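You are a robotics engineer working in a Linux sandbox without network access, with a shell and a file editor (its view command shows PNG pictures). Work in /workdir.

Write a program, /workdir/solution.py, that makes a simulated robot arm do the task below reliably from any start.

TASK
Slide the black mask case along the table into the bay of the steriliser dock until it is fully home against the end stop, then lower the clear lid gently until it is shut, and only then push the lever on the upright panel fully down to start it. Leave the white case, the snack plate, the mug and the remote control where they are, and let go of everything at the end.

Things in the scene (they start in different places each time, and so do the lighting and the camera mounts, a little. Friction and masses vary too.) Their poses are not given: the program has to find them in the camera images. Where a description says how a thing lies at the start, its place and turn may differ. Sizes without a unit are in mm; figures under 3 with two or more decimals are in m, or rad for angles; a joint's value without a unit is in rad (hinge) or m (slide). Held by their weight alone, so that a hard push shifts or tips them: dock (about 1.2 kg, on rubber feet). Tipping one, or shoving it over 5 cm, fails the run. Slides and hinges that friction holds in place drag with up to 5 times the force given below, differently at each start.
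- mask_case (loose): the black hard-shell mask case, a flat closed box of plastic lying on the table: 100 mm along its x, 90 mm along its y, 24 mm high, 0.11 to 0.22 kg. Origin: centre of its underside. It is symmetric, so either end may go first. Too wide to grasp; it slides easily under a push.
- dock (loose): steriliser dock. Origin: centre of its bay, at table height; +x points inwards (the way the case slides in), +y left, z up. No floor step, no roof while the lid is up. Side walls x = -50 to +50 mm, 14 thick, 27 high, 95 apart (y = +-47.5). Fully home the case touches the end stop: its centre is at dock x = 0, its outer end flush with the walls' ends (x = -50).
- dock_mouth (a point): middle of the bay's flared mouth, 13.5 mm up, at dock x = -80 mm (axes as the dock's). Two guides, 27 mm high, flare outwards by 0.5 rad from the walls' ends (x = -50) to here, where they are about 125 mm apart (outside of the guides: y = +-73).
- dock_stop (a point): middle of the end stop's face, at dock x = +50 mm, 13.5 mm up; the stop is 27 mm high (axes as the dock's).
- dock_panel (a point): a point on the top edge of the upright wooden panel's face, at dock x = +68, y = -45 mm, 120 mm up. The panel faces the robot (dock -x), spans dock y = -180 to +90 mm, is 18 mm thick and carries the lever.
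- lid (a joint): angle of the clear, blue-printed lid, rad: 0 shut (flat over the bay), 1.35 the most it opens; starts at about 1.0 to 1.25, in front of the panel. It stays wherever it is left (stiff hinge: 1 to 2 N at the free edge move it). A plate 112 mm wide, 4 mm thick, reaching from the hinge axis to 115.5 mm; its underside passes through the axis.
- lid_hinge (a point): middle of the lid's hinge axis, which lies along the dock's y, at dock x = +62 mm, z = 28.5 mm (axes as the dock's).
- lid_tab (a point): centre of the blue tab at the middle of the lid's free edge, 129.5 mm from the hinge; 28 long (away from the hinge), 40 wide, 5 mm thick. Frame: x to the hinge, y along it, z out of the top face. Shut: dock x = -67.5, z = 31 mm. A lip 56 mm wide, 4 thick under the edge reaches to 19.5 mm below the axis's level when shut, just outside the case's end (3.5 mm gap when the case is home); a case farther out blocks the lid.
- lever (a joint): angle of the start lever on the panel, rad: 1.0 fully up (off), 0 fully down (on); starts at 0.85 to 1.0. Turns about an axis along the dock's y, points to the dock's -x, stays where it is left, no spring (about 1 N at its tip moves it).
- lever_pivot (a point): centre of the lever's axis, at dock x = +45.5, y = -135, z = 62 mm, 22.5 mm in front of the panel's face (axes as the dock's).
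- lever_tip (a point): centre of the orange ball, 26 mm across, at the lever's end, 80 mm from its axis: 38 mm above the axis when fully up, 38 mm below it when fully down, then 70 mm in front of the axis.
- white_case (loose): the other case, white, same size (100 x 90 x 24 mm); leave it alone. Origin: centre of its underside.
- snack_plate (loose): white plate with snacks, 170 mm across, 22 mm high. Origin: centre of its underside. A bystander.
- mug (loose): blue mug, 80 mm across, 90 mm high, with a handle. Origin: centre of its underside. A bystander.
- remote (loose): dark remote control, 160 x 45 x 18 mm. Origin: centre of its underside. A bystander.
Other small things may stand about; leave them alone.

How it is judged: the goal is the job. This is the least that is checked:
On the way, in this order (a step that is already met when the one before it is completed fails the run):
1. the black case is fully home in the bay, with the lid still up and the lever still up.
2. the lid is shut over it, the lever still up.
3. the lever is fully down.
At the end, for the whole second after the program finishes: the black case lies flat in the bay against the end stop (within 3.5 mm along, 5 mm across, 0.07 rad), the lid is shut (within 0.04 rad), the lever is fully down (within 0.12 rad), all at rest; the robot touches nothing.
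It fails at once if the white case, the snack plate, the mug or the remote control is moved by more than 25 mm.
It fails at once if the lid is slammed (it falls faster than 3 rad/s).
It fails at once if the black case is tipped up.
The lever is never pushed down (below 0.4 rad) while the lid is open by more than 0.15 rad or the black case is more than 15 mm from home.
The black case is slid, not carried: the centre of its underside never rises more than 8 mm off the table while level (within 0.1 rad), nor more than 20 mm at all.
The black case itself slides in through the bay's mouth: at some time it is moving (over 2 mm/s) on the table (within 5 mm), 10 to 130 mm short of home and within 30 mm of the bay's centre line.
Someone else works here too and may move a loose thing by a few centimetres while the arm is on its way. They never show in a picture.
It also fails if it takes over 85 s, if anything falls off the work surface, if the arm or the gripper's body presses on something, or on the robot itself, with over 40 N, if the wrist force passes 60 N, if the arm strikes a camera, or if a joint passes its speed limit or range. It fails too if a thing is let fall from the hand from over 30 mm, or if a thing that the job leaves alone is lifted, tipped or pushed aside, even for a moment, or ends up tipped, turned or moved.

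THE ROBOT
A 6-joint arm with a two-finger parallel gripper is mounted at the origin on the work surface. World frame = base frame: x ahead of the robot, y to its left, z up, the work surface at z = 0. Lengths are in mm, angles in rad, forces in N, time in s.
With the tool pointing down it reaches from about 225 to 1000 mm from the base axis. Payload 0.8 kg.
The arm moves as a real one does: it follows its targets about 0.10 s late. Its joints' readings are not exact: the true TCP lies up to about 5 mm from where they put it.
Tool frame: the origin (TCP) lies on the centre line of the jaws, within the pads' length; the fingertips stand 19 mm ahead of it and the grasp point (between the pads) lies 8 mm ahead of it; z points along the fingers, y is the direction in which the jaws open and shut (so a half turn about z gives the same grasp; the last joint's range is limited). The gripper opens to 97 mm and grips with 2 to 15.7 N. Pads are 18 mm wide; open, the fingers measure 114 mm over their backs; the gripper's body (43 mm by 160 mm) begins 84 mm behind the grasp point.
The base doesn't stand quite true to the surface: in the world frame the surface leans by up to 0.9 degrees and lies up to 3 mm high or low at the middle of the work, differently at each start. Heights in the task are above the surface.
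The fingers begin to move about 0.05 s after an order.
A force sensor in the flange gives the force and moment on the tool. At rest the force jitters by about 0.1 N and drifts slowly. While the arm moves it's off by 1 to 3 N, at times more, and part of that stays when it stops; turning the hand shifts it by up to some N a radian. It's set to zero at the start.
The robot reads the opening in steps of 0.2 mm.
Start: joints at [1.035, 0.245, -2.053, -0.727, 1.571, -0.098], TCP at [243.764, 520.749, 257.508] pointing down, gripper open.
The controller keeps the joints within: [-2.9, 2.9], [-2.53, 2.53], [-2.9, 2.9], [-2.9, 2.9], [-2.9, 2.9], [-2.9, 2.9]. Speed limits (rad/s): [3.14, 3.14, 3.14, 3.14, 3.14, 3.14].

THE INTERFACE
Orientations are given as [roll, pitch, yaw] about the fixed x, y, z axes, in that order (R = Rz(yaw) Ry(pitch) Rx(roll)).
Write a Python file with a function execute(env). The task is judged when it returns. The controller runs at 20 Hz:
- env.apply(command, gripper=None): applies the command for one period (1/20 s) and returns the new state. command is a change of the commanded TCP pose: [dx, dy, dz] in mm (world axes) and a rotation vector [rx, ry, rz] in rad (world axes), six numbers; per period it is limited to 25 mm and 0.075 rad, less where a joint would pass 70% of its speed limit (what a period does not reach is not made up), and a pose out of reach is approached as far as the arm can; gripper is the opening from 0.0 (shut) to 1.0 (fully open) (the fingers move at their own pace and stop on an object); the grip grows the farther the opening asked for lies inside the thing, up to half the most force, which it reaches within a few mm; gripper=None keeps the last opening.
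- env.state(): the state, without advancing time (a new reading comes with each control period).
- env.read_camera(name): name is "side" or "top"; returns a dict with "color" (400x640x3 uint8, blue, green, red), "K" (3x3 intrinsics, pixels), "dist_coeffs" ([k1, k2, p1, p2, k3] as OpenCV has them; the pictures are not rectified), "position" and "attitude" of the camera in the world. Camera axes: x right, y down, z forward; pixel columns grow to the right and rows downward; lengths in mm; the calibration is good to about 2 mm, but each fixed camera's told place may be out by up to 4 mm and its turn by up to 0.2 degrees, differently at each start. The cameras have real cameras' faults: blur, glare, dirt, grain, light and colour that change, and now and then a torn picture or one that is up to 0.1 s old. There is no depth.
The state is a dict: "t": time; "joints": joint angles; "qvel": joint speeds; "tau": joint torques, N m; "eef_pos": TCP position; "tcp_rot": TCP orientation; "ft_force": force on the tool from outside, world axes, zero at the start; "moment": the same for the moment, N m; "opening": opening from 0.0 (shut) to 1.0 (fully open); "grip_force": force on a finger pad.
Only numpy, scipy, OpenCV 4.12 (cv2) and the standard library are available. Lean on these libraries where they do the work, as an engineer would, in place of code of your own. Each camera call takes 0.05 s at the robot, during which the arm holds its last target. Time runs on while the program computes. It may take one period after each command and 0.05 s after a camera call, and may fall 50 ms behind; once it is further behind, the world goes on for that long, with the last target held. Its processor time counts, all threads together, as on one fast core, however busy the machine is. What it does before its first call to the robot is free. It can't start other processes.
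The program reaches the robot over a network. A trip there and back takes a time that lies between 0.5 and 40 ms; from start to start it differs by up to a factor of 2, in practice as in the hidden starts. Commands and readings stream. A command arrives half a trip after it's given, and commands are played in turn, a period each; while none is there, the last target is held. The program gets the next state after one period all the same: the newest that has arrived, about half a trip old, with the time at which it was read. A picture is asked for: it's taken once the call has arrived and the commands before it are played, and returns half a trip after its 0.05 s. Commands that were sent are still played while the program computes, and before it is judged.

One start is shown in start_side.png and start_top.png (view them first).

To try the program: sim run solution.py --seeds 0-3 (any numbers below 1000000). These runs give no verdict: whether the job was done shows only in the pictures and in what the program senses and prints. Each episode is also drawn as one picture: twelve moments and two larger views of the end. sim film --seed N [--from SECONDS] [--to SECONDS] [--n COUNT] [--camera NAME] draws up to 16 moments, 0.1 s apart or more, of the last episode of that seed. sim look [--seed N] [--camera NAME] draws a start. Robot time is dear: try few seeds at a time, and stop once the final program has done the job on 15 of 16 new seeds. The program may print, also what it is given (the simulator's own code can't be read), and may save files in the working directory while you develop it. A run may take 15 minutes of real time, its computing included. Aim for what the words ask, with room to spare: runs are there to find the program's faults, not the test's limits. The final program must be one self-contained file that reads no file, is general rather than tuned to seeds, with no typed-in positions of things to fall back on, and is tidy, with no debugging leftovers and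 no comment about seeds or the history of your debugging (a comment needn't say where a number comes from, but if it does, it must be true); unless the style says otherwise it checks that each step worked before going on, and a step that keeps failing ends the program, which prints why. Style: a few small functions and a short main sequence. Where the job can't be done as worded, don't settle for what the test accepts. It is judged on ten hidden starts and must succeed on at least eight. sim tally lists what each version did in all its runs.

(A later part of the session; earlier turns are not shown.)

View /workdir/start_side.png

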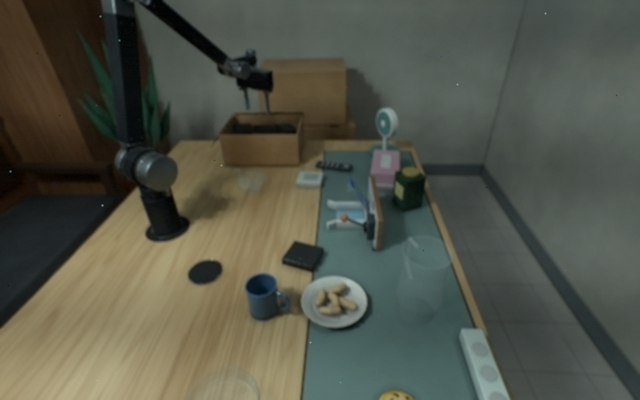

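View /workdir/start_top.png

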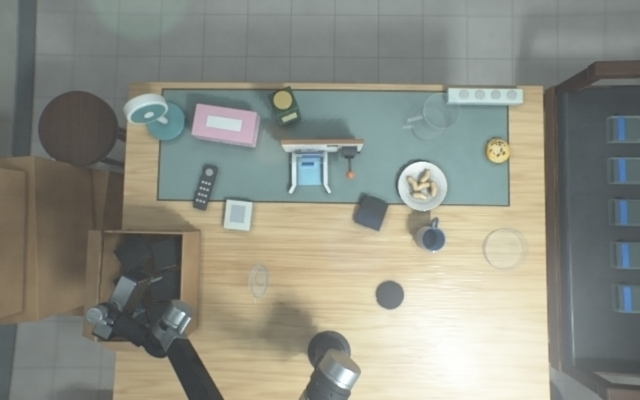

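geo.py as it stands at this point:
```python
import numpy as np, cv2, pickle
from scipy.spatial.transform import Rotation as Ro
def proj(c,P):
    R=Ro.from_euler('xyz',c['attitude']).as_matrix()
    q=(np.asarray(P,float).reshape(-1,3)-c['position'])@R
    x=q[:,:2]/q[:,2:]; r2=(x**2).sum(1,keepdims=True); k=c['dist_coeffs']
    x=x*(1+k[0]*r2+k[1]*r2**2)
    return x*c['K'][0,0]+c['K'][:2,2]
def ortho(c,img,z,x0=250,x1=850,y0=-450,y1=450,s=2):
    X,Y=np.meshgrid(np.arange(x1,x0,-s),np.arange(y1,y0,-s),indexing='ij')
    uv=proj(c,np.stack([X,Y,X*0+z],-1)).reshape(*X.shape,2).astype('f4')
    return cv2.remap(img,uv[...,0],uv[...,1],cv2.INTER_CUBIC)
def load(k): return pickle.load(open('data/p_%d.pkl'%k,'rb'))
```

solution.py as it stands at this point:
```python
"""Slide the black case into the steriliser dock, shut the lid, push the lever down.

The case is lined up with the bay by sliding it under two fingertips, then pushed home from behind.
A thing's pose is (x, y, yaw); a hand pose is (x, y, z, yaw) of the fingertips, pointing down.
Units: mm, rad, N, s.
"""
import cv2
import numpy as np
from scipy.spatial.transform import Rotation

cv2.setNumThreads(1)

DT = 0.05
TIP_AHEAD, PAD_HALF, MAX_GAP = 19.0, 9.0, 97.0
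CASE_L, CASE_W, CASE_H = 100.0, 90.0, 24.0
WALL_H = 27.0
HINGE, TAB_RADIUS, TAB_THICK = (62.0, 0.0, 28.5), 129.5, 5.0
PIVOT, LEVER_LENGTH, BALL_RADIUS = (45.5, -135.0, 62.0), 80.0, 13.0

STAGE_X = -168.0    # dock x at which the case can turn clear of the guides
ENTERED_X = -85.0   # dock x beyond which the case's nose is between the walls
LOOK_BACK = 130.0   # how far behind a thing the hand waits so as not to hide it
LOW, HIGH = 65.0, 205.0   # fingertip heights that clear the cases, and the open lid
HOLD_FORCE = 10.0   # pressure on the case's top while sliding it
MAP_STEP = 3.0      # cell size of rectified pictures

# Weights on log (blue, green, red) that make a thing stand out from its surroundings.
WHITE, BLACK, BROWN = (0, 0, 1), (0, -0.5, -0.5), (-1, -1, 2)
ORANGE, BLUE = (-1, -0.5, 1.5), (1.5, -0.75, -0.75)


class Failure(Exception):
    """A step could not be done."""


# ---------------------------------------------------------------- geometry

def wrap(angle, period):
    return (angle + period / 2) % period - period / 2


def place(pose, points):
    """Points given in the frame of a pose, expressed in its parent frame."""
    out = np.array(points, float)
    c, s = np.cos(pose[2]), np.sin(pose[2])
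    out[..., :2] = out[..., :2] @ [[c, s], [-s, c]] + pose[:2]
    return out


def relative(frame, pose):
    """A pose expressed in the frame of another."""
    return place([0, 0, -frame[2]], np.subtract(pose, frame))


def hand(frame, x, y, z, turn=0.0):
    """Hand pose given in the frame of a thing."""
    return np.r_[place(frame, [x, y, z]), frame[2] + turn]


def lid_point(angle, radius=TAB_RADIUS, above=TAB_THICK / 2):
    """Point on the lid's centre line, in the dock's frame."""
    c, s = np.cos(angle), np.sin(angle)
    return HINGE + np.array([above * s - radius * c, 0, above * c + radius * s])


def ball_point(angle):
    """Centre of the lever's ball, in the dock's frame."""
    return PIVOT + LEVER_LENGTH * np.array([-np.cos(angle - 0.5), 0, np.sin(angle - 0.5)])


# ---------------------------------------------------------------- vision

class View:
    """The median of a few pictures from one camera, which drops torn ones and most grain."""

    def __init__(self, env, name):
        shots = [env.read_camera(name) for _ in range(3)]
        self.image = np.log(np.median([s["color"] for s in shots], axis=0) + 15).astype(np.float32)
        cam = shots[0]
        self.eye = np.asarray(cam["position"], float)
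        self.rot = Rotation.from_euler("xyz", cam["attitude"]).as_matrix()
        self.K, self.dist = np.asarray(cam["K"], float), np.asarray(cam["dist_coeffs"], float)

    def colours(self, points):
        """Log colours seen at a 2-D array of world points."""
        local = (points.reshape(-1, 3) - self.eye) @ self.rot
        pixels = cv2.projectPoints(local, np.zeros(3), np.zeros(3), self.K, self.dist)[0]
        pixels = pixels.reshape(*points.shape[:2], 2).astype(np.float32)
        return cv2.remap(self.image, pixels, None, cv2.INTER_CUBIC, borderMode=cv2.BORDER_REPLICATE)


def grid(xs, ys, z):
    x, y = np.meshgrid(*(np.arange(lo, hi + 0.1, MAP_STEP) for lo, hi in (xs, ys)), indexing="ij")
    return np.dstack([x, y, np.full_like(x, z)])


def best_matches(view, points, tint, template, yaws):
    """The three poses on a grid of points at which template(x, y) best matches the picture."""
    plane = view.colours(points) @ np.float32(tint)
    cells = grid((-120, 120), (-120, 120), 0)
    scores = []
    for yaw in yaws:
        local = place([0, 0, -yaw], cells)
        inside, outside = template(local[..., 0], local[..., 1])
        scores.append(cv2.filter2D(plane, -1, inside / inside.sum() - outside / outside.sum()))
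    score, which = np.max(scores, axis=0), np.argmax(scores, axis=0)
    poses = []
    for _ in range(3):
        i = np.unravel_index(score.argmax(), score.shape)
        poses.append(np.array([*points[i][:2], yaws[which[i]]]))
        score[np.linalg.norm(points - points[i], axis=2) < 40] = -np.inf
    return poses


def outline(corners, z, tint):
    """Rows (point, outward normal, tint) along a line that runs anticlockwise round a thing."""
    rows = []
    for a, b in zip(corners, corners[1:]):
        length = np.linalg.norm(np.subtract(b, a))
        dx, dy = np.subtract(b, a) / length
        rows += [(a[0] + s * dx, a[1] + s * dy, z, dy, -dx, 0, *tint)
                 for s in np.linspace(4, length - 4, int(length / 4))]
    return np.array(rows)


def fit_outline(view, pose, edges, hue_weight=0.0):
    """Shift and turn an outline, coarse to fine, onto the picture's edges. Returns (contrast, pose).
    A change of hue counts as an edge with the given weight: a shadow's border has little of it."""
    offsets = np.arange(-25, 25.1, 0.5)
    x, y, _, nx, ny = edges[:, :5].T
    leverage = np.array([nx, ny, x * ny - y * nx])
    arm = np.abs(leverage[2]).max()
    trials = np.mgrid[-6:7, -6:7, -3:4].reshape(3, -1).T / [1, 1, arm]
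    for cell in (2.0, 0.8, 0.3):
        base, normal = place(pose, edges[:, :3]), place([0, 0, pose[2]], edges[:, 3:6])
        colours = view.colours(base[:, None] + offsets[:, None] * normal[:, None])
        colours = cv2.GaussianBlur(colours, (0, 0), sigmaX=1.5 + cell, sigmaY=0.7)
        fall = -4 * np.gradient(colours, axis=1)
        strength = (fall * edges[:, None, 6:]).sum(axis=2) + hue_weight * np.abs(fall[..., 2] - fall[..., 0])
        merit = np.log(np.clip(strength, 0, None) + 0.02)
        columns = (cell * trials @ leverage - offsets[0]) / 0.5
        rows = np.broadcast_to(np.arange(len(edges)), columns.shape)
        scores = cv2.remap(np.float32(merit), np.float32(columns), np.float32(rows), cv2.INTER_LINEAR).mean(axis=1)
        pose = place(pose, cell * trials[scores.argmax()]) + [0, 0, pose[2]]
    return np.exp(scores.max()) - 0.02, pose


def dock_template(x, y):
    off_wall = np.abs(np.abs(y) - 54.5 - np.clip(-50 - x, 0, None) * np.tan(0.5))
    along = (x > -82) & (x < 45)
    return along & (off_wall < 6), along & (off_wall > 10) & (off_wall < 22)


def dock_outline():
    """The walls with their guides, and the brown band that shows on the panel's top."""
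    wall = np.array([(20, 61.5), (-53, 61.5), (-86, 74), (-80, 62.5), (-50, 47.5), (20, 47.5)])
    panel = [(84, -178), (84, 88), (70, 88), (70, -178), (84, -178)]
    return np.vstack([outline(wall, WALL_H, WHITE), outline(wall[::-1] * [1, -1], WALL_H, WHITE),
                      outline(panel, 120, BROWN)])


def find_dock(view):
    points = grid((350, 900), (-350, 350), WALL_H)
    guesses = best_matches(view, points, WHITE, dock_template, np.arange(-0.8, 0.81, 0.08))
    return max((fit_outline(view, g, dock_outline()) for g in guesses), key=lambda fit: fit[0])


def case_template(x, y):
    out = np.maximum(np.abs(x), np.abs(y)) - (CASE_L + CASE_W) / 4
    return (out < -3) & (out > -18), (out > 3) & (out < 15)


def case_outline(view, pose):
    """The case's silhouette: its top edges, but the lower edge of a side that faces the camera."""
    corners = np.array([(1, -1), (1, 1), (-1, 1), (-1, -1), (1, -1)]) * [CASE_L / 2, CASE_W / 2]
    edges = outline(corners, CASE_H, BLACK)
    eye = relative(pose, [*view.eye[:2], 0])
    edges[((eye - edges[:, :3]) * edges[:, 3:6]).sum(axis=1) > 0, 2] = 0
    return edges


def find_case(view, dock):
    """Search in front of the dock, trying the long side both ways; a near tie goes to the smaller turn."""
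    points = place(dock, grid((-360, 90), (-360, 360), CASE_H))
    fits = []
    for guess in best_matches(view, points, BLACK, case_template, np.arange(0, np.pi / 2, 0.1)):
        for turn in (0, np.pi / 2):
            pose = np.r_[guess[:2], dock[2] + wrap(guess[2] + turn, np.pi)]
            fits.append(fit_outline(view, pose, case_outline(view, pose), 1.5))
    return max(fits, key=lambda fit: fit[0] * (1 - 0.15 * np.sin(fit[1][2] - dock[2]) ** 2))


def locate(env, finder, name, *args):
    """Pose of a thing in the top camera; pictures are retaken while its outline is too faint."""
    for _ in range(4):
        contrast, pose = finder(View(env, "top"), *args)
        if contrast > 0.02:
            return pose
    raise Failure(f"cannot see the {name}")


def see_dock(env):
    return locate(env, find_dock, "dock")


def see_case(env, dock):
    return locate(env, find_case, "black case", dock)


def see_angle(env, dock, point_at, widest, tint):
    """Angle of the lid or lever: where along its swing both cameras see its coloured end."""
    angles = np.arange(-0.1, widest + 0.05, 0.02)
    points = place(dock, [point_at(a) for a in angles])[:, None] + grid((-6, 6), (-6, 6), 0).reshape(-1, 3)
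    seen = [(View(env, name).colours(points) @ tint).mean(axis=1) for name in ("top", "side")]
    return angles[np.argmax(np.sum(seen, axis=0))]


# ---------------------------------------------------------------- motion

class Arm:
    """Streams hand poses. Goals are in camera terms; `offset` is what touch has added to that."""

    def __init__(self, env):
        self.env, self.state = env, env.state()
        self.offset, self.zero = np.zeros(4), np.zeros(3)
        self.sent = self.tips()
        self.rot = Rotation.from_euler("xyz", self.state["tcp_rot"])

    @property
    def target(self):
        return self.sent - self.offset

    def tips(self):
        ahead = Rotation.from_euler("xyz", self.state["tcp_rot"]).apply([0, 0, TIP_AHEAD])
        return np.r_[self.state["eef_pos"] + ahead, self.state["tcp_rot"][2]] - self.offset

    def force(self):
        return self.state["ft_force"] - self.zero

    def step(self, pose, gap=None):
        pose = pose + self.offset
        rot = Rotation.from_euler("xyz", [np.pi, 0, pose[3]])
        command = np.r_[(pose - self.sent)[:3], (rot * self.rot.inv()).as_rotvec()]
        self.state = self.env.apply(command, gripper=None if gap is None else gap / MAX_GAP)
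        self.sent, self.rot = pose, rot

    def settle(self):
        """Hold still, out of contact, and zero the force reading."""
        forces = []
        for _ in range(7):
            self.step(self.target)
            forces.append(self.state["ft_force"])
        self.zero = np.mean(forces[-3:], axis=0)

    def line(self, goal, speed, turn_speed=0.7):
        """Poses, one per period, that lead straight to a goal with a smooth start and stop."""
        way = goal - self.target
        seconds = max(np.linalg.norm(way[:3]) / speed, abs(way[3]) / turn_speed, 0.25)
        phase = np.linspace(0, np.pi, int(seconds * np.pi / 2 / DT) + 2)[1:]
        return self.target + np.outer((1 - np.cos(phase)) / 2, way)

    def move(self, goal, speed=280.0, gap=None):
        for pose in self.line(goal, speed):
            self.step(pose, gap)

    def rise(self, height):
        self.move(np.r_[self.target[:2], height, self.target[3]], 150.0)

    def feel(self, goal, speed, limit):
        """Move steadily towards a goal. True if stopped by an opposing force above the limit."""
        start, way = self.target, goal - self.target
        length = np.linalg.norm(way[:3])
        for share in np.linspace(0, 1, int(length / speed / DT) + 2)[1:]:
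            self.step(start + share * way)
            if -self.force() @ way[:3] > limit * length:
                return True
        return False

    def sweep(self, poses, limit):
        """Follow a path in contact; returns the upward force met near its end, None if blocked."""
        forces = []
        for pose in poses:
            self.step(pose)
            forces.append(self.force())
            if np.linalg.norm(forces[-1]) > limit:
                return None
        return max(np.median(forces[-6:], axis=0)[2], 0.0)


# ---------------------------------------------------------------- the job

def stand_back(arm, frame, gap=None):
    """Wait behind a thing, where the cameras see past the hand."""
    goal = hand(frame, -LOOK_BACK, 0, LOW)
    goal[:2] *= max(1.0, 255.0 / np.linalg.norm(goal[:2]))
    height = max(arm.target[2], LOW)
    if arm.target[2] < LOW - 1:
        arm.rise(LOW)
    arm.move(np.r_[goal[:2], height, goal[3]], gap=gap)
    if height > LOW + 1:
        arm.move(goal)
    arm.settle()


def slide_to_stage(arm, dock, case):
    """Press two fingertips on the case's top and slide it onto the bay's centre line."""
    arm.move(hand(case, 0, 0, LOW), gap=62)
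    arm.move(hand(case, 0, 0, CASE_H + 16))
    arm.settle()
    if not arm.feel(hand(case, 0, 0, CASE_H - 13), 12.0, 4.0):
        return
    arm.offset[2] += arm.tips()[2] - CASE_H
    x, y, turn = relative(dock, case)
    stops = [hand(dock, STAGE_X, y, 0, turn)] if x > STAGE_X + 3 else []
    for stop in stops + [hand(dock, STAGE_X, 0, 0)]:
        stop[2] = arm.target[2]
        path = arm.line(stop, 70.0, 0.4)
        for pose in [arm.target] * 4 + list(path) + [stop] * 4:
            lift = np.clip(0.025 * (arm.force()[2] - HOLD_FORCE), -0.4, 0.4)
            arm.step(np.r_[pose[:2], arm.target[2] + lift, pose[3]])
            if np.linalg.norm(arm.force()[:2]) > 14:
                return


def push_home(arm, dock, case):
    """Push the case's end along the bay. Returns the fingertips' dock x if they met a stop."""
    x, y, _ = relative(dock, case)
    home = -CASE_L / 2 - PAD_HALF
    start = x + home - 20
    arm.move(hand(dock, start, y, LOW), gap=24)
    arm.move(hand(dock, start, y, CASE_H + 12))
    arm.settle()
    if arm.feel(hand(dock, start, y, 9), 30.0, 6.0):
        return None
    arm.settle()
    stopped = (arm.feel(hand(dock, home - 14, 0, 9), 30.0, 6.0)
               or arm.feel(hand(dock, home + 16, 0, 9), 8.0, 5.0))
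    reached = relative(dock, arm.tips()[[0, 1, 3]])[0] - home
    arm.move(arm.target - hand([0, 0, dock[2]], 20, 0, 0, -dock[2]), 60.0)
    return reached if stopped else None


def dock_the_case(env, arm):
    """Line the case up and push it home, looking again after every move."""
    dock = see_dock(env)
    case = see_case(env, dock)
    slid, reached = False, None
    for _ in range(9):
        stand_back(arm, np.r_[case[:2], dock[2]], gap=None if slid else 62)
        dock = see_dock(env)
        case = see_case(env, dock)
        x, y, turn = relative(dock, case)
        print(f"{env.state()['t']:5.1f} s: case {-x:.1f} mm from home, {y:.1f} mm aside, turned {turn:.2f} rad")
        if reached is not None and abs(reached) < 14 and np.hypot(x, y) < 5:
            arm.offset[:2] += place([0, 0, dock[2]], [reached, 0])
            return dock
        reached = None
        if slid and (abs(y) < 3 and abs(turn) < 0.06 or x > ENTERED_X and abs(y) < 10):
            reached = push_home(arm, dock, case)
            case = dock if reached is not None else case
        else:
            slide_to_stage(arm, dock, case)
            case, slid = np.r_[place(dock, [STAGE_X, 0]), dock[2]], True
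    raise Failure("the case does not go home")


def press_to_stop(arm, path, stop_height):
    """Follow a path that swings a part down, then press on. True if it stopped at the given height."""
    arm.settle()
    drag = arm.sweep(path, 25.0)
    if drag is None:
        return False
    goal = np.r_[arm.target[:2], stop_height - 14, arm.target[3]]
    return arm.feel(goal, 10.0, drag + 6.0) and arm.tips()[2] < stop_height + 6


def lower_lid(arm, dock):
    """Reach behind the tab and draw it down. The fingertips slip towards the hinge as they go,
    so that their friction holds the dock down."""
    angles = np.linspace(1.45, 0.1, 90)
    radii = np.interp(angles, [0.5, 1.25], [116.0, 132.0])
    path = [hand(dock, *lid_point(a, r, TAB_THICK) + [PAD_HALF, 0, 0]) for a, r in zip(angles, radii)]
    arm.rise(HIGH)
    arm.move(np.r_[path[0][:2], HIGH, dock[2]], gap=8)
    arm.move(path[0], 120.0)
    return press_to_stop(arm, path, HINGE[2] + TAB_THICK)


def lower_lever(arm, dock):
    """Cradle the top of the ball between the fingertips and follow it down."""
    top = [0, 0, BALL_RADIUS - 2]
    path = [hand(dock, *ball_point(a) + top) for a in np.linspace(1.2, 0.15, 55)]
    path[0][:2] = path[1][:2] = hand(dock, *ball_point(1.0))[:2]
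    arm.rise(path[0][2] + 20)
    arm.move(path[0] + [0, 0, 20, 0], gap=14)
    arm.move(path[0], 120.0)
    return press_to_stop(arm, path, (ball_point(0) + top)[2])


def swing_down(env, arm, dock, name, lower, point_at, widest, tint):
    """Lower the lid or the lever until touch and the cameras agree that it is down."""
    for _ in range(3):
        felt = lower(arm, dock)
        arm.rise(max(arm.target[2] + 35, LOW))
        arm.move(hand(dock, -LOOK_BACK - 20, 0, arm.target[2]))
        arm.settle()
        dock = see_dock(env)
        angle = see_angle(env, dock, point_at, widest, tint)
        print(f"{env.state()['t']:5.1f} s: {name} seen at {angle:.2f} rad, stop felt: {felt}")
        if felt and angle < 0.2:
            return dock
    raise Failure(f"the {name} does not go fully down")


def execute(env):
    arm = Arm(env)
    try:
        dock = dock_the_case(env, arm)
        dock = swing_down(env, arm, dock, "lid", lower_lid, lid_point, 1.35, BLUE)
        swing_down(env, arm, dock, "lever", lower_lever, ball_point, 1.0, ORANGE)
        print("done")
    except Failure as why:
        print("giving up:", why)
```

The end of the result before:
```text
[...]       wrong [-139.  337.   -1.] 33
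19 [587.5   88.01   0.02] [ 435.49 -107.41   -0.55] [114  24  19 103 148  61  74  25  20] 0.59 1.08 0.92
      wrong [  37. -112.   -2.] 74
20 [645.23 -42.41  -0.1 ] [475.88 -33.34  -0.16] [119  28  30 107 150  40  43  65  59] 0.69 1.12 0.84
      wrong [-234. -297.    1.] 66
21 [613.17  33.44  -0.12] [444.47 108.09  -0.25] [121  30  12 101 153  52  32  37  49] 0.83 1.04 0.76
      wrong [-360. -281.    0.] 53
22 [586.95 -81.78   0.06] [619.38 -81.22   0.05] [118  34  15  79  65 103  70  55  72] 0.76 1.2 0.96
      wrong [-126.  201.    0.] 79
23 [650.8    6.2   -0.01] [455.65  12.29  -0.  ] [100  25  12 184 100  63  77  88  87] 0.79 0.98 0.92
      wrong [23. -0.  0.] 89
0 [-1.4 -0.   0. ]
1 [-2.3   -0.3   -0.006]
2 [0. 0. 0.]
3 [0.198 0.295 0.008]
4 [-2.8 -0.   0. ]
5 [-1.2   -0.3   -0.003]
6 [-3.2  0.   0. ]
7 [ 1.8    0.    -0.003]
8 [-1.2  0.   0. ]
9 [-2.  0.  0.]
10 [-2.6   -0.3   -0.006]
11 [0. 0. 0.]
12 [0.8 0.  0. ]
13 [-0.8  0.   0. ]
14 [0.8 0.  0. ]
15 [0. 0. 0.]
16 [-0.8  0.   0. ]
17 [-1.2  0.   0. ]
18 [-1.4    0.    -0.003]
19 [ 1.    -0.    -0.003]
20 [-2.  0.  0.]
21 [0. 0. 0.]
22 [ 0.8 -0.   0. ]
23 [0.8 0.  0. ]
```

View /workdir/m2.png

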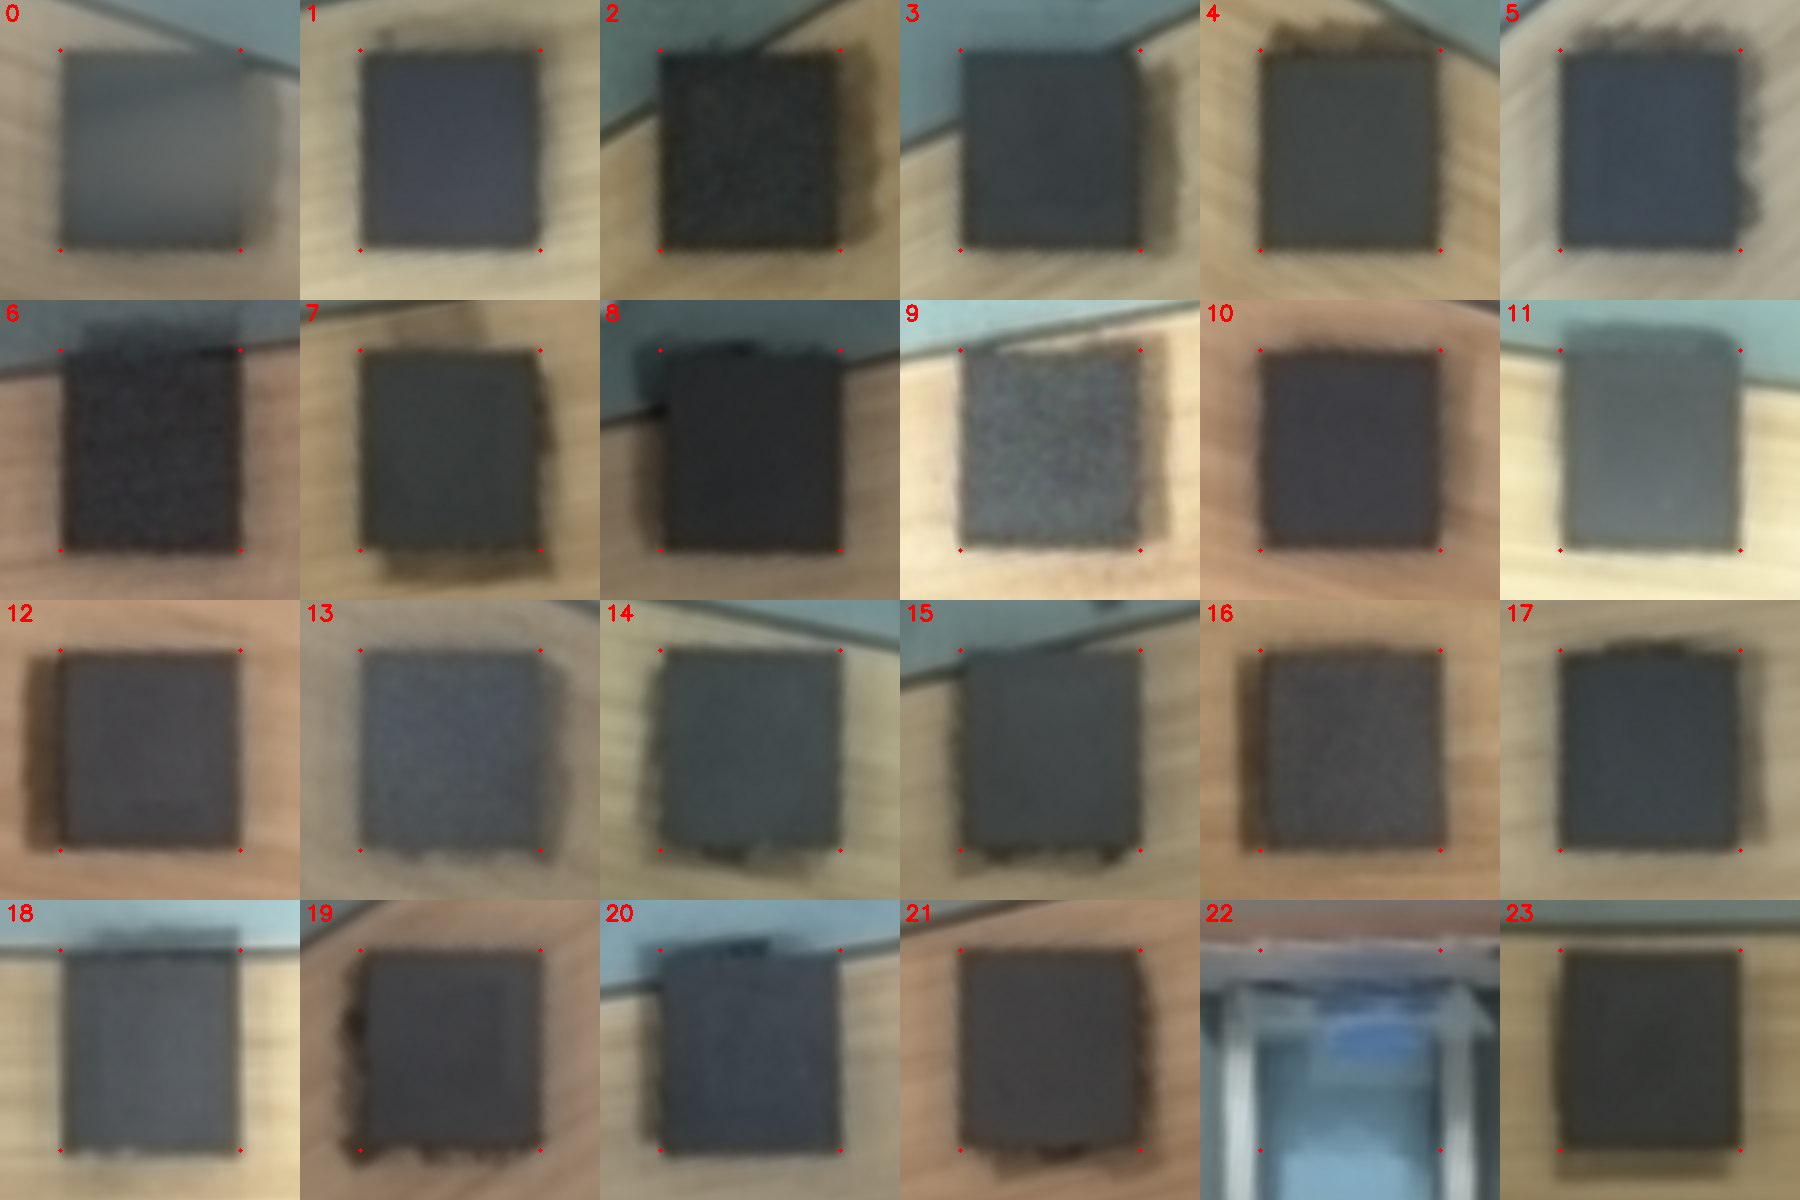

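```bash
cd /workdir; python3 - <<'E'
s=open('solution.py').read()
a=s.index('def find_case'); b=s.index('def locate')
s=s[:a]+'''def case_likeness(view, dock, contrast, pose):
    """Rank a fit: sharp outline, dark and plain inside, and in a near tie the smaller turn."""
    inside = view.colours(place(pose, grid((-36, 36), (-33, 33), CASE_H))).max(axis=2)
    inside = cv2.GaussianBlur(inside, (0, 0), 1.0)
    pattern = np.hypot(*np.gradient(inside)).mean()
    return contrast * np.exp(-inside.mean()) / (pattern + 0.03) * (1 - 0.25 * np.sin(pose[2] - dock[2]) ** 2)


def find_case(view, dock, area):
    """Search an area given in the dock's frame, trying the case's long side both ways."""
    points = place(dock, grid(*area, CASE_H))
    fits = []
    for guess in best_matches(view, points, BLACK, case_template, np.arange(0, np.pi / 2, 0.1)):
        for turn in (0, np.pi / 2):
            pose = np.r_[guess[:2], dock[2] + wrap(guess[2] + turn, np.pi)]
            fits.append(fit_outline(view, pose, case_outline(view, pose), 1.2))
    return max(fits, key=lambda fit: case_likeness(view, dock, *fit))


'''+s[b:]
s=s.replace('''def see_case(env, dock):
    return locate(env, find_case, "black case", dock)''','''def see_case(env, dock, last=None):
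    """Look all over the table in front of the dock, or between the bay and where the case last lay."""
    area = (-360, 0), (-360, 360)
    if last is not None:
        x, y, _ = relative(dock, last)
        area = (min(x, STAGE_X) - 110, 90), (min(y, 0) - 120, max(y, 0) + 120)
    return locate(env, find_case, "black case", dock, area)''')
s=s.replace("contrast > 0.02","contrast > 0.045")
s=s.replace('''    slid, reached = False, None
''','''    expected, slid, reached = case, False, None
''').replace("np.r_[case[:2], dock[2]], gap=None if slid else 62)","np.r_[expected[:2], dock[2]])")
s=s.replace('''        case = see_case(env, dock)
        x, y''','''        case = see_case(env, dock, case)
        x, y''')
s=s.replace("case = dock if reached is not None else case","expected = case if reached is None else place(dock, [reached, 0])").replace("case, slid = np.r_[place(dock, [STAGE_X, 0]), dock[2]], True","expected, slid = place(dock, [STAGE_X, 0]), True")
s=s.replace("def stand_back(arm, frame, gap=None)","def stand_back(arm, frame)").replace("goal[3]], gap=gap)","goal[3]])")
open('solution.py','w').write(s)
E
cat > tv.py <<'E'
import numpy as np; np.set_printoptions(suppress=True,linewidth=200)
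import solution as S
from solution import *
import geo,time
class Env:
    def __init__(s,d): s.d=d; s.i=0
    def read_camera(s,n): s.i+=1; return s.d[n][s.i%3]
fo=S.case_likeness; L=[]
def f(*a):
    r=fo(*a); L.append(r); return r
S.case_likeness=f
for k in range(24):
  e=Env(geo.load(k)); D=see_dock(e); L.clear(); C=see_case(e,D); C2=see_case(e,D,C)
  print(k,C.round(2),(C2-C).round(2),(np.array(L)/max(L)*100).astype(int))
E
python3 tv.py
cat > dbg_tail.py <<'E'


import pickle, os
_ex=execute
def execute(env):
    rec={'log':[], 'views':[]}
    _st=Arm.step
    def st(self,pose,gap=None):
        _st(self,pose,gap); rec['log'].append(np.r_[self.state['t'],self.target,self.tips(),self.force(),self.offset[:3],self.state['opening']*97])
    Arm.step=st
    _vi=View.__init__
    def vi(self,env,name):
        _vi(self,env,name); rec['views'].append((env.state()['t'],name,dict(self.__dict__)))
    View.__init__=vi
    g=globals()
    def tr(n):
        f=g[n]
        def w(*a,**k):
            r=f(*a,**k); print('      %.1f'%env.state()['t'],n,np.round(r,2) if isinstance(r,(np.ndarray,float)) else r); return r
        g[n]=w
    for n in ('see_dock','see_case','push_home'): tr(n)
    _sw=Arm.sweep; _fe=Arm.feel
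    def sw(self,*a):
        r=_sw(self,*a); print('      sweep drag',r); return r
    def fe(self,*a):
        r=_fe(self,*a)
        if r: print('      %.1f felt'%self.state['t'],self.tips().round(1),self.force().round(1),'offset',self.offset.round(1))
        return r
    Arm.sweep=sw; Arm.feel=fe
    try: _ex(env)
    finally:
        for v in rec['views']: v[2]['image']=np.clip(np.exp(v[2]['image'])-14.5,0,255).astype('u1')
        pickle.dump(rec,open('runs/r_%03d.pkl'%len(os.listdir('runs')),'wb'))
E
mkdir -p runs; cat solution.py dbg_tail.py > dbg.py; sim run dbg.py --seeds 5
```

```text
0 [460.15 120.44   0.33] [ 0.09 -0.    0.  ] [ 99  52  28  26  37  32 100  52  44  20  34  23]
1 [426.03  31.27  -0.22] [0.22 0.13 0.01] [ 36  99   5   4   4   9  36 100  11   7   4   9]
2 [477.87 -86.24  -0.53] [-0.16  0.21  0.  ] [ 49 100   9  15   9   9  49  99   4   4  17   7]
3 [484.85  83.83  -0.44] [ 0.06 -0.03  0.  ] [ 41 100  15  21   5   5  41  99  20   9  19  14]
4 [442.04 -71.02   0.48] [0.14 0.25 0.  ] [ 99  43  13  10   7   8 100  42   8  23   9   8]
5 [420.96 -59.6   -0.68] [-0.01  0.05 -0.01] [ 49 100  12   9   8   5  48  99  12   9  16   7]
6 [469.41 108.62  -0.11] [-0.19  0.06  0.  ] [ 99  34  14  18   7   3 100  34  14  17   7   4]
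7 [437.08  57.98  -0.16] [ 0.03  0.18 -0.01] [ 31  38  43  99   9   6  43 100  22  13  13   9]
8 [487.66  14.41  -0.23] [ 0.   -0.18  0.  ] [ 51 100  12  18   9   7  51  99  16   9   9   8]
9 [462.79  62.06  -0.18] [ 0.08  0.1  -0.  ] [  9  11  47 100  23  13  47  99  24  11  15   9]
10 [425.86 -95.53   0.31] [-0.15 -0.45  0.  ] [ 99  45  13  10  11  10 100  45  12   6  11   8]
11 [469.86 133.82   0.14] [-0.2  -0.08  0.  ] [ 99  37  19  23  10   9 100  37  19  22  10   9]
12 [ 402.77 -123.32    0.15] [-0.14  0.11  0.  ] [ 99  54  14  26  12   8 100  54   4   4  13  11]
13 [425.94  26.29   0.4 ] [-0.25 -0.05 -0.01] [ 99  47  40  30  14  18 100  47  22  11  32  26]
14 [448.17 -10.87   0.21] [ 0.02 -0.1   0.  ] [ 99  50  11  20  13  16 100  50  22  13  21  17]
15 [464.45  -3.09  -0.24] [-0.01  0.01  0.  ] [ 46  99  11  13  10  16  47 100  24  15  20  16]
16 [412.74 -93.62  -0.01] [-0.21  0.13 -0.01] [ 67  99  13  12   9   8  67 100  22  10  16  12]
17 [422.23 -83.13  -0.14] [-0.21  0.21 -0.01] [ 47  99   6  11  10   6  47 100  13   6  12   9]
18 [467.85  41.13   0.  ] [ 0.19 -0.14  0.  ] [100  29   4   4  22   8  99  28   9   8   9  10]
19 [ 435.49 -107.41   -0.55] [0.12 0.11 0.  ] [ 61  99   3   1  27  15  61 100   5   5  17  14]
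20 [475.88 -33.34  -0.16] [ 0.03  0.26 -0.01] [ 51  99  10   8  14  15  51 100  18  10   6  11]
21 [444.18 108.16  -0.25] [ 0.21 -0.17  0.  ] [ 49  99  21   8   2   4  49 100  16  10  16  12]
22 [448.42 111.16   0.13] [-0.09 -0.1   0.  ] [ 99  61  57  34  47  39 100  61  61  31  49  40]
23 [455.65  12.29  -0.01] [-0.2 -0.3  0. ] [100  38  14   6  17  14  99  38   6   8  13  10]
seed 5: ran (51.42 s, 1.69 s of it while the program computed)
  peaks (forces smoothed over 0.04 s; joint_speed as a share of its limit): {'wrist_N': 23.41, 'joint_speed': 0.6}
  printed:
          0.5 see_dock [ 6.2199e+02  9.0840e+01 -7.0000e-02]
          0.8 see_case [420.96 -59.6   -0.68]
          5.8 see_dock [ 6.2199e+02  9.0840e+01 -7.0000e-02]
          6.1 see_case [420.95 -59.55  -0.68]
      6.1 s: case 190.3 mm from home, -163.8 mm aside, turned -0.61 rad
          9.7 felt [421.4 -59.2  25.1  -0.7] [-1.   0.1  7.3] offset [0. 0. 0. 0.]
          15.8 see_dock [ 6.2199e+02  9.0840e+01 -7.0000e-02]
          16.1 see_case [ 4.5109e+02  1.0207e+02 -7.0000e-02]
     16.1 s: case 171.3 mm from home, -0.5 mm aside, turned 0.00 rad
          26.6 felt [ 5.639e+02  9.520e+01  9.600e+00 -1.000e-01] [-6.  -0.8  6.4] offset [0.  0.  1.1 0. ]
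          27.1 push_home 0.78
          28.9 see_dock [ 6.2231e+02  9.1120e+01 -7.0000e-02]
          29.2 see_case [ 6.1948e+02  9.1730e+01 -8.0000e-02]
     29.2 s: case 2.9 mm from home, 0.4 mm aside, turned -0.01 rad
          sweep drag 0.5636199435407616
          38.5 felt [ 5.785e+02  9.500e+01  3.480e+01 -1.000e-01] [-2.   1.7 10.6] offset [ 0.8 -0.1  1.1  0. ]
          40.2 see_dock [ 6.212e+02  9.089e+01 -6.000e-02]
     40.7 s: lid seen at -0.04 rad, stop felt: True
          sweep drag 1.6604477094633028
          47.5 felt [ 5.845e+02 -4.230e+01  3.410e+01 -1.000e-01] [-1.4  0.8  9.5] offset [ 0.8 -0.1  1.1  0. ]
          49.7 see_dock [ 6.212e+02  9.089e+01 -6.000e-02]
     50.1 s: lever seen at 0.02 rad, stop felt: True
    done
seed 5 drawn, picture: /workdir/pics/film_26_5.png
1 run
```

View /workdir/pics/film_26_5.png

```bash
cd /workdir; cat > pl.py <<'E'
import pickle,sys,numpy as np,cv2
rows=[]
for k in sys.argv[1:]:
    L=np.array(pickle.load(open('runs/r_%03d.pkl'%int(k),'rb'))['log'])
    im=np.full((330,1800,3),255,'u1'); sx=1800/max(60,L[-1,0])
    for f in range(-20,30,5): cv2.line(im,(0,200-f*7),(1800,200-f*7),(225,225,225),1); cv2.putText(im,str(f),(0,200-f*7),0,.4,(0,0,0))
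    for t in range(0,85,5): cv2.putText(im,str(t),(int(t*sx),325),0,.4,(0,0,0))
    for c,col in ((9,(0,0,255)),(10,(0,160,0)),(11,(255,0,0))): cv2.polylines(im,[np.c_[L[:,0]*sx,200-7*L[:,c]].astype('i4')],False,col)
    cv2.polylines(im,[np.c_[L[:,0]*sx,320-L[:,7]].astype('i4')],False,(120,120,120))
    cv2.putText(im,k,(40,20),0,.7,(0,0,0)); rows.append(im)
cv2.imwrite('m.png',np.vstack(rows))
E
python3 pl.py 0; python3 -c "
import pickle,numpy as np;np.set_printoptions(suppress=True,precision=1,linewidth=200)
L=np.array(pickle.load(open('runs/r_000.pkl','rb'))['log'])
print(L[(L[:,0]>26)&(L[:,0]<27.4)][:,:12]); print(L[(L[:,0]>33)&(L[:,0]<39)][::2,:12])"
```

View /workdir/m.png

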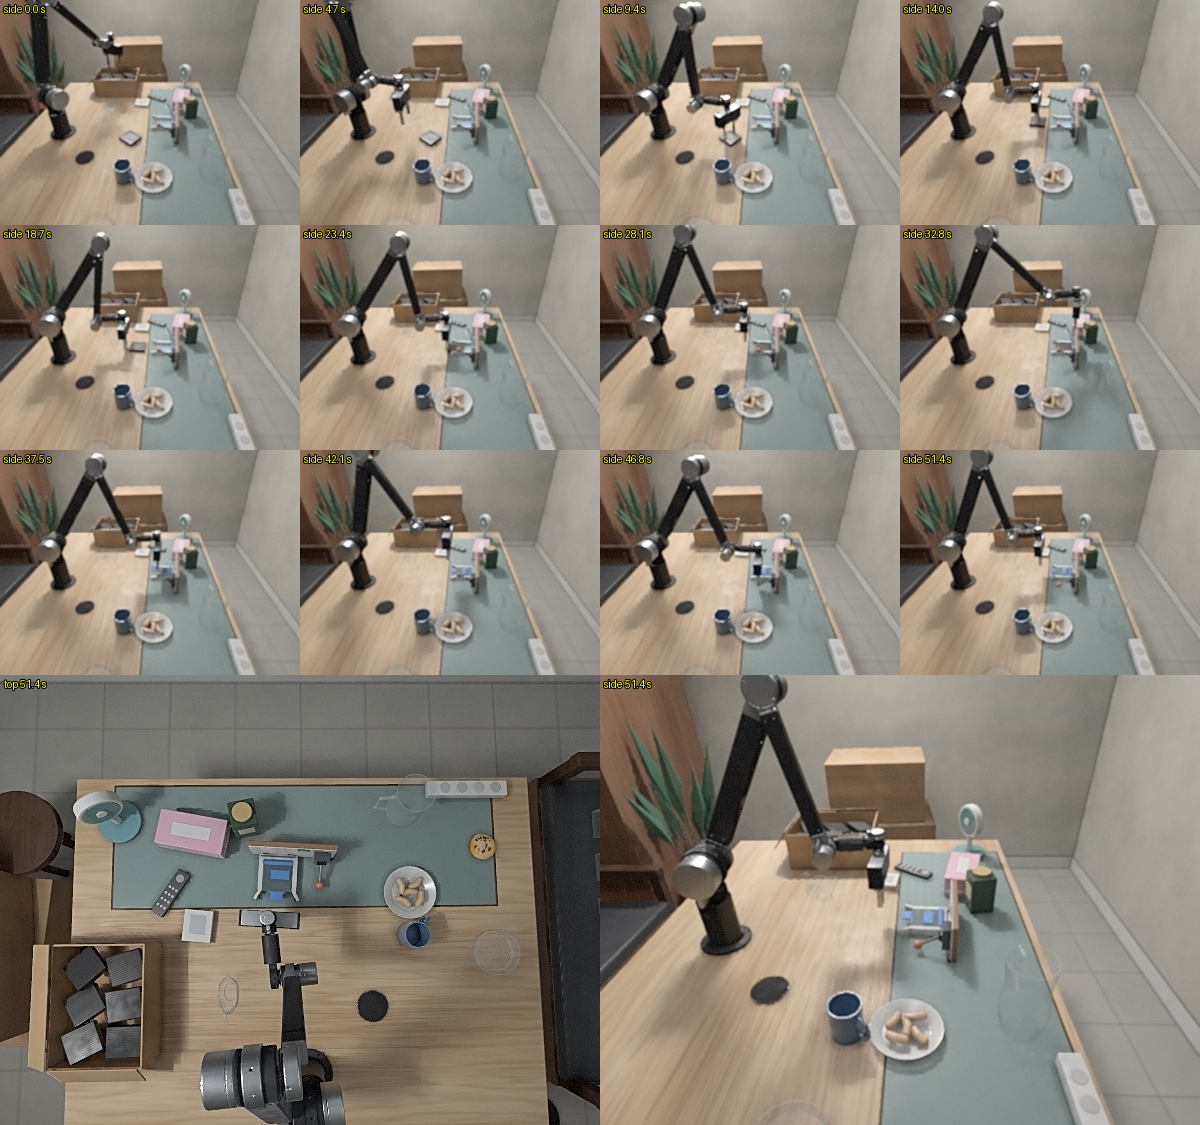

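```text
[[ 26.  561.1  95.    9.   -0.1 560.6  95.5   9.8  -0.1  -0.7  -0.4  -0. ]
 [ 26.1 561.5  95.    9.   -0.1 561.   95.5   9.8  -0.1  -1.1  -0.6   0.5]
 [ 26.1 561.9  95.    9.   -0.1 561.4  95.5   9.8  -0.1  -0.7  -0.6   0.3]
 [ 26.2 562.3  94.9   9.   -0.1 561.8  95.4   9.8  -0.1  -1.2  -0.5   0.4]
 [ 26.2 562.7  94.9   9.   -0.1 562.2  95.4   9.8  -0.1  -0.6  -0.1   0.4]
 [ 26.3 563.1  94.9   9.   -0.1 562.6  95.4   9.8  -0.1  -0.8  -0.4  -0.1]
 [ 26.3 563.5  94.9   9.   -0.1 563.   95.4   9.8  -0.1  -0.8  -0.4  -0.2]
 [ 26.4 563.9  94.8   9.   -0.1 563.4  95.3   9.8  -0.1  -0.4   0.1   0.1]
 [ 26.4 564.3  94.8   9.   -0.1 563.8  95.3   9.8  -0.1  -1.1  -0.5   0.6]
 [ 26.5 564.7  94.8   9.   -0.1 563.8  95.3   9.7  -0.1  -3.1  -0.5   2.5]
 [ 26.5 565.1  94.7   9.   -0.1 563.9  95.2   9.7  -0.1  -5.   -0.6   5.1]
 [ 26.6 565.5  94.7   9.   -0.1 563.9  95.2   9.6  -0.1  -6.   -0.8   6.4]
 [ 26.6 565.1  94.7   9.   -0.1 564.1  95.2   9.6  -0.1  -6.4  -0.9   6.2]
 [ 26.7 563.9  94.8   9.   -0.1 564.2  95.2   9.7  -0.1  -6.   -0.7   5.4]
 [ 26.7 562.1  95.    9.   -0.1 564.2  95.2   9.7  -0.1  -5.9  -0.9   5.5]
 [ 26.8 559.7  95.1   9.   -0.1 564.2  95.2   9.6  -0.1  -6.   -0.7   5.4]
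 [ 26.8 557.   95.3   9.   -0.1 564.2  95.2   9.7  -0.1  -4.3  -0.7   2.1]
 [ 26.9 554.1  95.5   9.   -0.1 563.9  95.1  10.   -0.1   0.5   0.2  -0.1]
 [ 26.9 551.4  95.7   9.   -0.1 561.9  95.    9.5  -0.1   0.5   0.5   0.4]
 [ 27.  549.   95.8   9.   -0.1 558.1  94.7   8.3  -0.1  -0.1  -0.5  -0.4]
 [ 27.  547.2  96.    9.   -0.1 553.9  94.5   7.   -0.1   1.    0.2  -1.1]
 [ 27.1 546.   96.1   9.   -0.1 550.4  94.2   6.4  -0.1   1.1  -1.4  -1.1]
 [ 27.1 545.6  96.1   9.   -0.1 548.   94.1   6.5  -0.1   0.2  -0.6  -0.1]
 [ 27.2 545.6  96.1  10.   -0.1 546.7  94.    7.1  -0.1  -0.   -0.4  -0.4]
 [ 27.2 545.6  96.1  12.8  -0.1 546.1  94.1   7.9  -0.1  -0.4  -0.   -0.1]
 [ 27.3 545.6  96.1  17.2  -0.1 546.3  94.4   9.6  -0.1  -0.8  -0.   -1.1]
 [ 27.3 545.6  96.1  23.   -0.1 546.4  94.8  12.4  -0.1  -0.1   0.2  -0.5]
 [ 27.4 545.6  96.1  29.8  -0.1 546.1  95.2  16.5  -0.1  -0.4  -0.2  -1.7]]
[[ 33.  672.3  87.6 158.9  -0.1 676.2  87.  155.7  -0.1   0.9  -0.6  -1.5]
 [ 33.1 668.4  87.9 158.2  -0.1 672.3  86.8 156.1  -0.1   0.6  -0.8  -0.8]
 [ 33.2 664.5  88.2 157.4  -0.1 668.8  86.7 157.2  -0.1   0.6   0.5  -0.4]
 [ 33.3 660.6  88.4 156.5  -0.1 665.1  86.5 157.4  -0.1   0.1   0.5  -1. ]
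 [ 33.4 656.7  88.7 155.4  -0.1 661.3  86.3 156.9  -0.1   0.   -0.6  -0.3]
 [ 33.5 653.1  89.  153.7  -0.1 657.4  87.  156.1  -0.1  -0.1  -0.8  -0.2]
 [ 33.6 649.6  89.2 151.9  -0.1 653.7  88.  154.6  -0.1   0.5  -0.3  -0.1]
 [ 33.7 646.1  89.4 149.9  -0.1 650.6  88.8 153.1  -0.1   2.4  -1.2   1. ]
 [ 33.8 642.7  89.7 147.8  -0.1 647.8  89.1 151.9  -0.1   1.3  -1.5   2.2]
 [ 33.9 639.4  89.9 145.6  -0.1 644.2  89.6 149.8  -0.1   1.3  -1.4   2.9]
 [ 34.  636.2  90.1 143.4  -0.1 640.4  90.1 147.2  -0.1   0.9  -0.6   3.2]
 [ 34.1 633.1  90.4 141.   -0.1 636.9  90.5 144.7  -0.1   1.3  -0.3   2.2]
 [ 34.2 630.1  90.6 138.6  -0.1 633.6  90.9 142.1  -0.1   1.2   0.4   2.7]
 [ 34.3 627.1  90.8 136.1  -0.1 630.5  91.1 139.7  -0.1   0.7   0.2   2.8]
 [ 34.4 624.3  91.  133.5  -0.1 627.6  91.3 137.5  -0.1  -0.   -0.3   1.9]
 [ 34.5 621.5  91.2 130.9  -0.1 624.8  91.5 135.4  -0.1   0.7   0.7   2.8]
 [ 34.6 618.9  91.4 128.1  -0.1 622.1  91.7 133.5  -0.1   0.5   0.2   2.3]
 [ 34.7 616.3  91.5 125.3  -0.1 619.7  91.9 131.7  -0.1   0.4  -0.1   2.3]
 [ 34.8 613.8  91.7 122.5  -0.1 617.3  92.  129.8  -0.1   0.7  -0.1   2.2]
 [ 34.9 611.5  91.9 119.6  -0.1 614.7  92.2 126.1  -0.1   0.5  -0.6   1.9]
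 [ 35.  609.2  92.  116.6  -0.1 612.   92.3 121.9  -0.1  -0.    1.    2.5]
 [ 35.1 607.1  92.2 113.6  -0.1 609.6  92.5 118.1  -0.1   0.2   0.5   2.6]
 [ 35.2 605.   92.3 110.5  -0.1 607.4  92.6 114.7  -0.1   0.2  -0.3   2.3]
 [ 35.3 603.1  92.5 107.4  -0.1 605.3  92.8 111.4  -0.1  -0.3  -0.    2.6]
 [ 35.4 601.3  92.6 104.2  -0.1 603.3  92.9 108.2  -0.1   0.1   0.7   2.9]
 [ 35.5 599.5  92.7 101.   -0.1 601.5  93.  105.   -0.1  -0.    0.2   2.6]
 [ 35.6 597.9  92.8  97.8  -0.1 599.7  93.2 101.8  -0.1  -0.6  -0.1   2.6]
 [ 35.7 596.4  92.9  94.5  -0.1 598.1  93.3  98.5  -0.1  -0.8   0.4   2.6]
 [ 35.8 595.   93.   91.2  -0.1 596.6  93.4  95.3  -0.1  -0.3  -0.2   2.8]
 [ 35.9 593.6  93.1  87.9  -0.1 595.2  93.5  92.   -0.1  -0.5   0.3   2.9]
 [ 36.  591.9  93.3  84.9  -0.1 594.3  93.5  88.9  -0.1   1.7   0.8   0.8]
 [ 36.1 590.2  93.4  81.8  -0.1 592.7  93.6  85.9  -0.1   1.5   0.9   0.8]
 [ 36.2 588.7  93.5  78.6  -0.1 591.   93.8  82.8  -0.1   1.9   0.5   1.7]
 [ 36.3 587.2  93.6  75.4  -0.1 589.5  93.9  79.7  -0.1   2.2   0.5   1.2]
 [ 36.4 585.8  93.7  72.2  -0.1 588.   94.   76.6  -0.1   2.8   0.5   1.1]
 [ 36.5 584.6  93.8  68.9  -0.1 586.6  94.2  73.3  -0.1   3.2   0.1   1. ]
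 [ 36.6 583.4  93.9  65.6  -0.1 585.4  94.3  70.1  -0.1   2.9   0.9   0.5]
 [ 36.7 582.3  93.9  62.2  -0.1 584.2  94.4  66.8  -0.1   2.9   0.7   0.6]
 [ 36.8 581.3  94.   58.8  -0.1 583.1  94.5  63.4  -0.1   3.2   0.9   0.7]
 [ 36.9 580.5  94.1  55.4  -0.1 582.2  94.6  60.   -0.1   4.2   0.6   0.6]
 [ 37.  579.7  94.1  52.   -0.1 581.3  94.7  56.7  -0.1   4.1   0.6   0.8]
 [ 37.1 579.1  94.2  48.5  -0.1 580.6  94.7  53.2  -0.1   4.9   1.8   0.2]
 [ 37.2 578.5  94.2  45.1  -0.1 579.9  94.8  49.8  -0.1   4.1   1.8   1.8]
 [ 37.3 578.5  94.2  44.1  -0.1 579.4  94.9  46.5  -0.1   5.    2.2   1.1]
 [ 37.4 578.5  94.2  43.1  -0.1 579.2  94.9  44.9  -0.1   4.3   1.6   1.5]
 [ 37.5 578.5  94.2  42.1  -0.1 579.1  94.9  44.   -0.1   5.1   1.1   1.5]
 [ 37.6 578.5  94.2  41.1  -0.1 579.   94.9  43.   -0.1   4.7   1.6   1. ]
 [ 37.7 578.5  94.2  40.1  -0.1 578.9  94.9  42.   -0.1   4.7   2.    1.4]
 [ 37.8 578.5  94.2  39.2  -0.1 578.8  94.9  41.   -0.1   4.4   1.9   1. ]
 [ 37.9 578.5  94.2  38.2  -0.1 578.7  95.   40.   -0.1   4.2   2.5   1. ]
 [ 38.  578.5  94.2  37.2  -0.1 578.6  95.   38.9  -0.1   4.    3.1   1.3]
 [ 38.1 578.5  94.2  36.2  -0.1 578.6  95.   37.9  -0.1   3.5   2.7   1.5]
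 [ 38.2 578.5  94.2  35.2  -0.1 578.5  95.   36.9  -0.1   2.8   2.5   2. ]
 [ 38.3 578.5  94.2  34.2  -0.1 578.5  95.   35.9  -0.1   3.6   2.4   1.4]
 [ 38.4 578.5  94.2  33.3  -0.1 578.5  95.   35.   -0.1   0.7   2.3   5.6]
 [ 38.5 578.5  94.2  34.1  -0.1 578.6  95.   34.8  -0.1  -3.8   1.7  12.7]
 [ 38.6 578.5  94.2  43.6  -0.1 578.5  95.   34.8  -0.1  -1.6   1.8  12.4]
 [ 38.7 578.5  94.2  57.   -0.1 575.1  94.2  37.   -0.1   0.2  -0.1  -2.6]
 [ 38.8 578.5  94.2  66.4  -0.1 574.5  94.2  49.6  -0.1  -0.5  -0.9  -1.4]
 [ 38.9 576.7  94.3  67.8  -0.1 575.2  94.2  62.4  -0.1  -0.3  -0.3  -0.9]]
```

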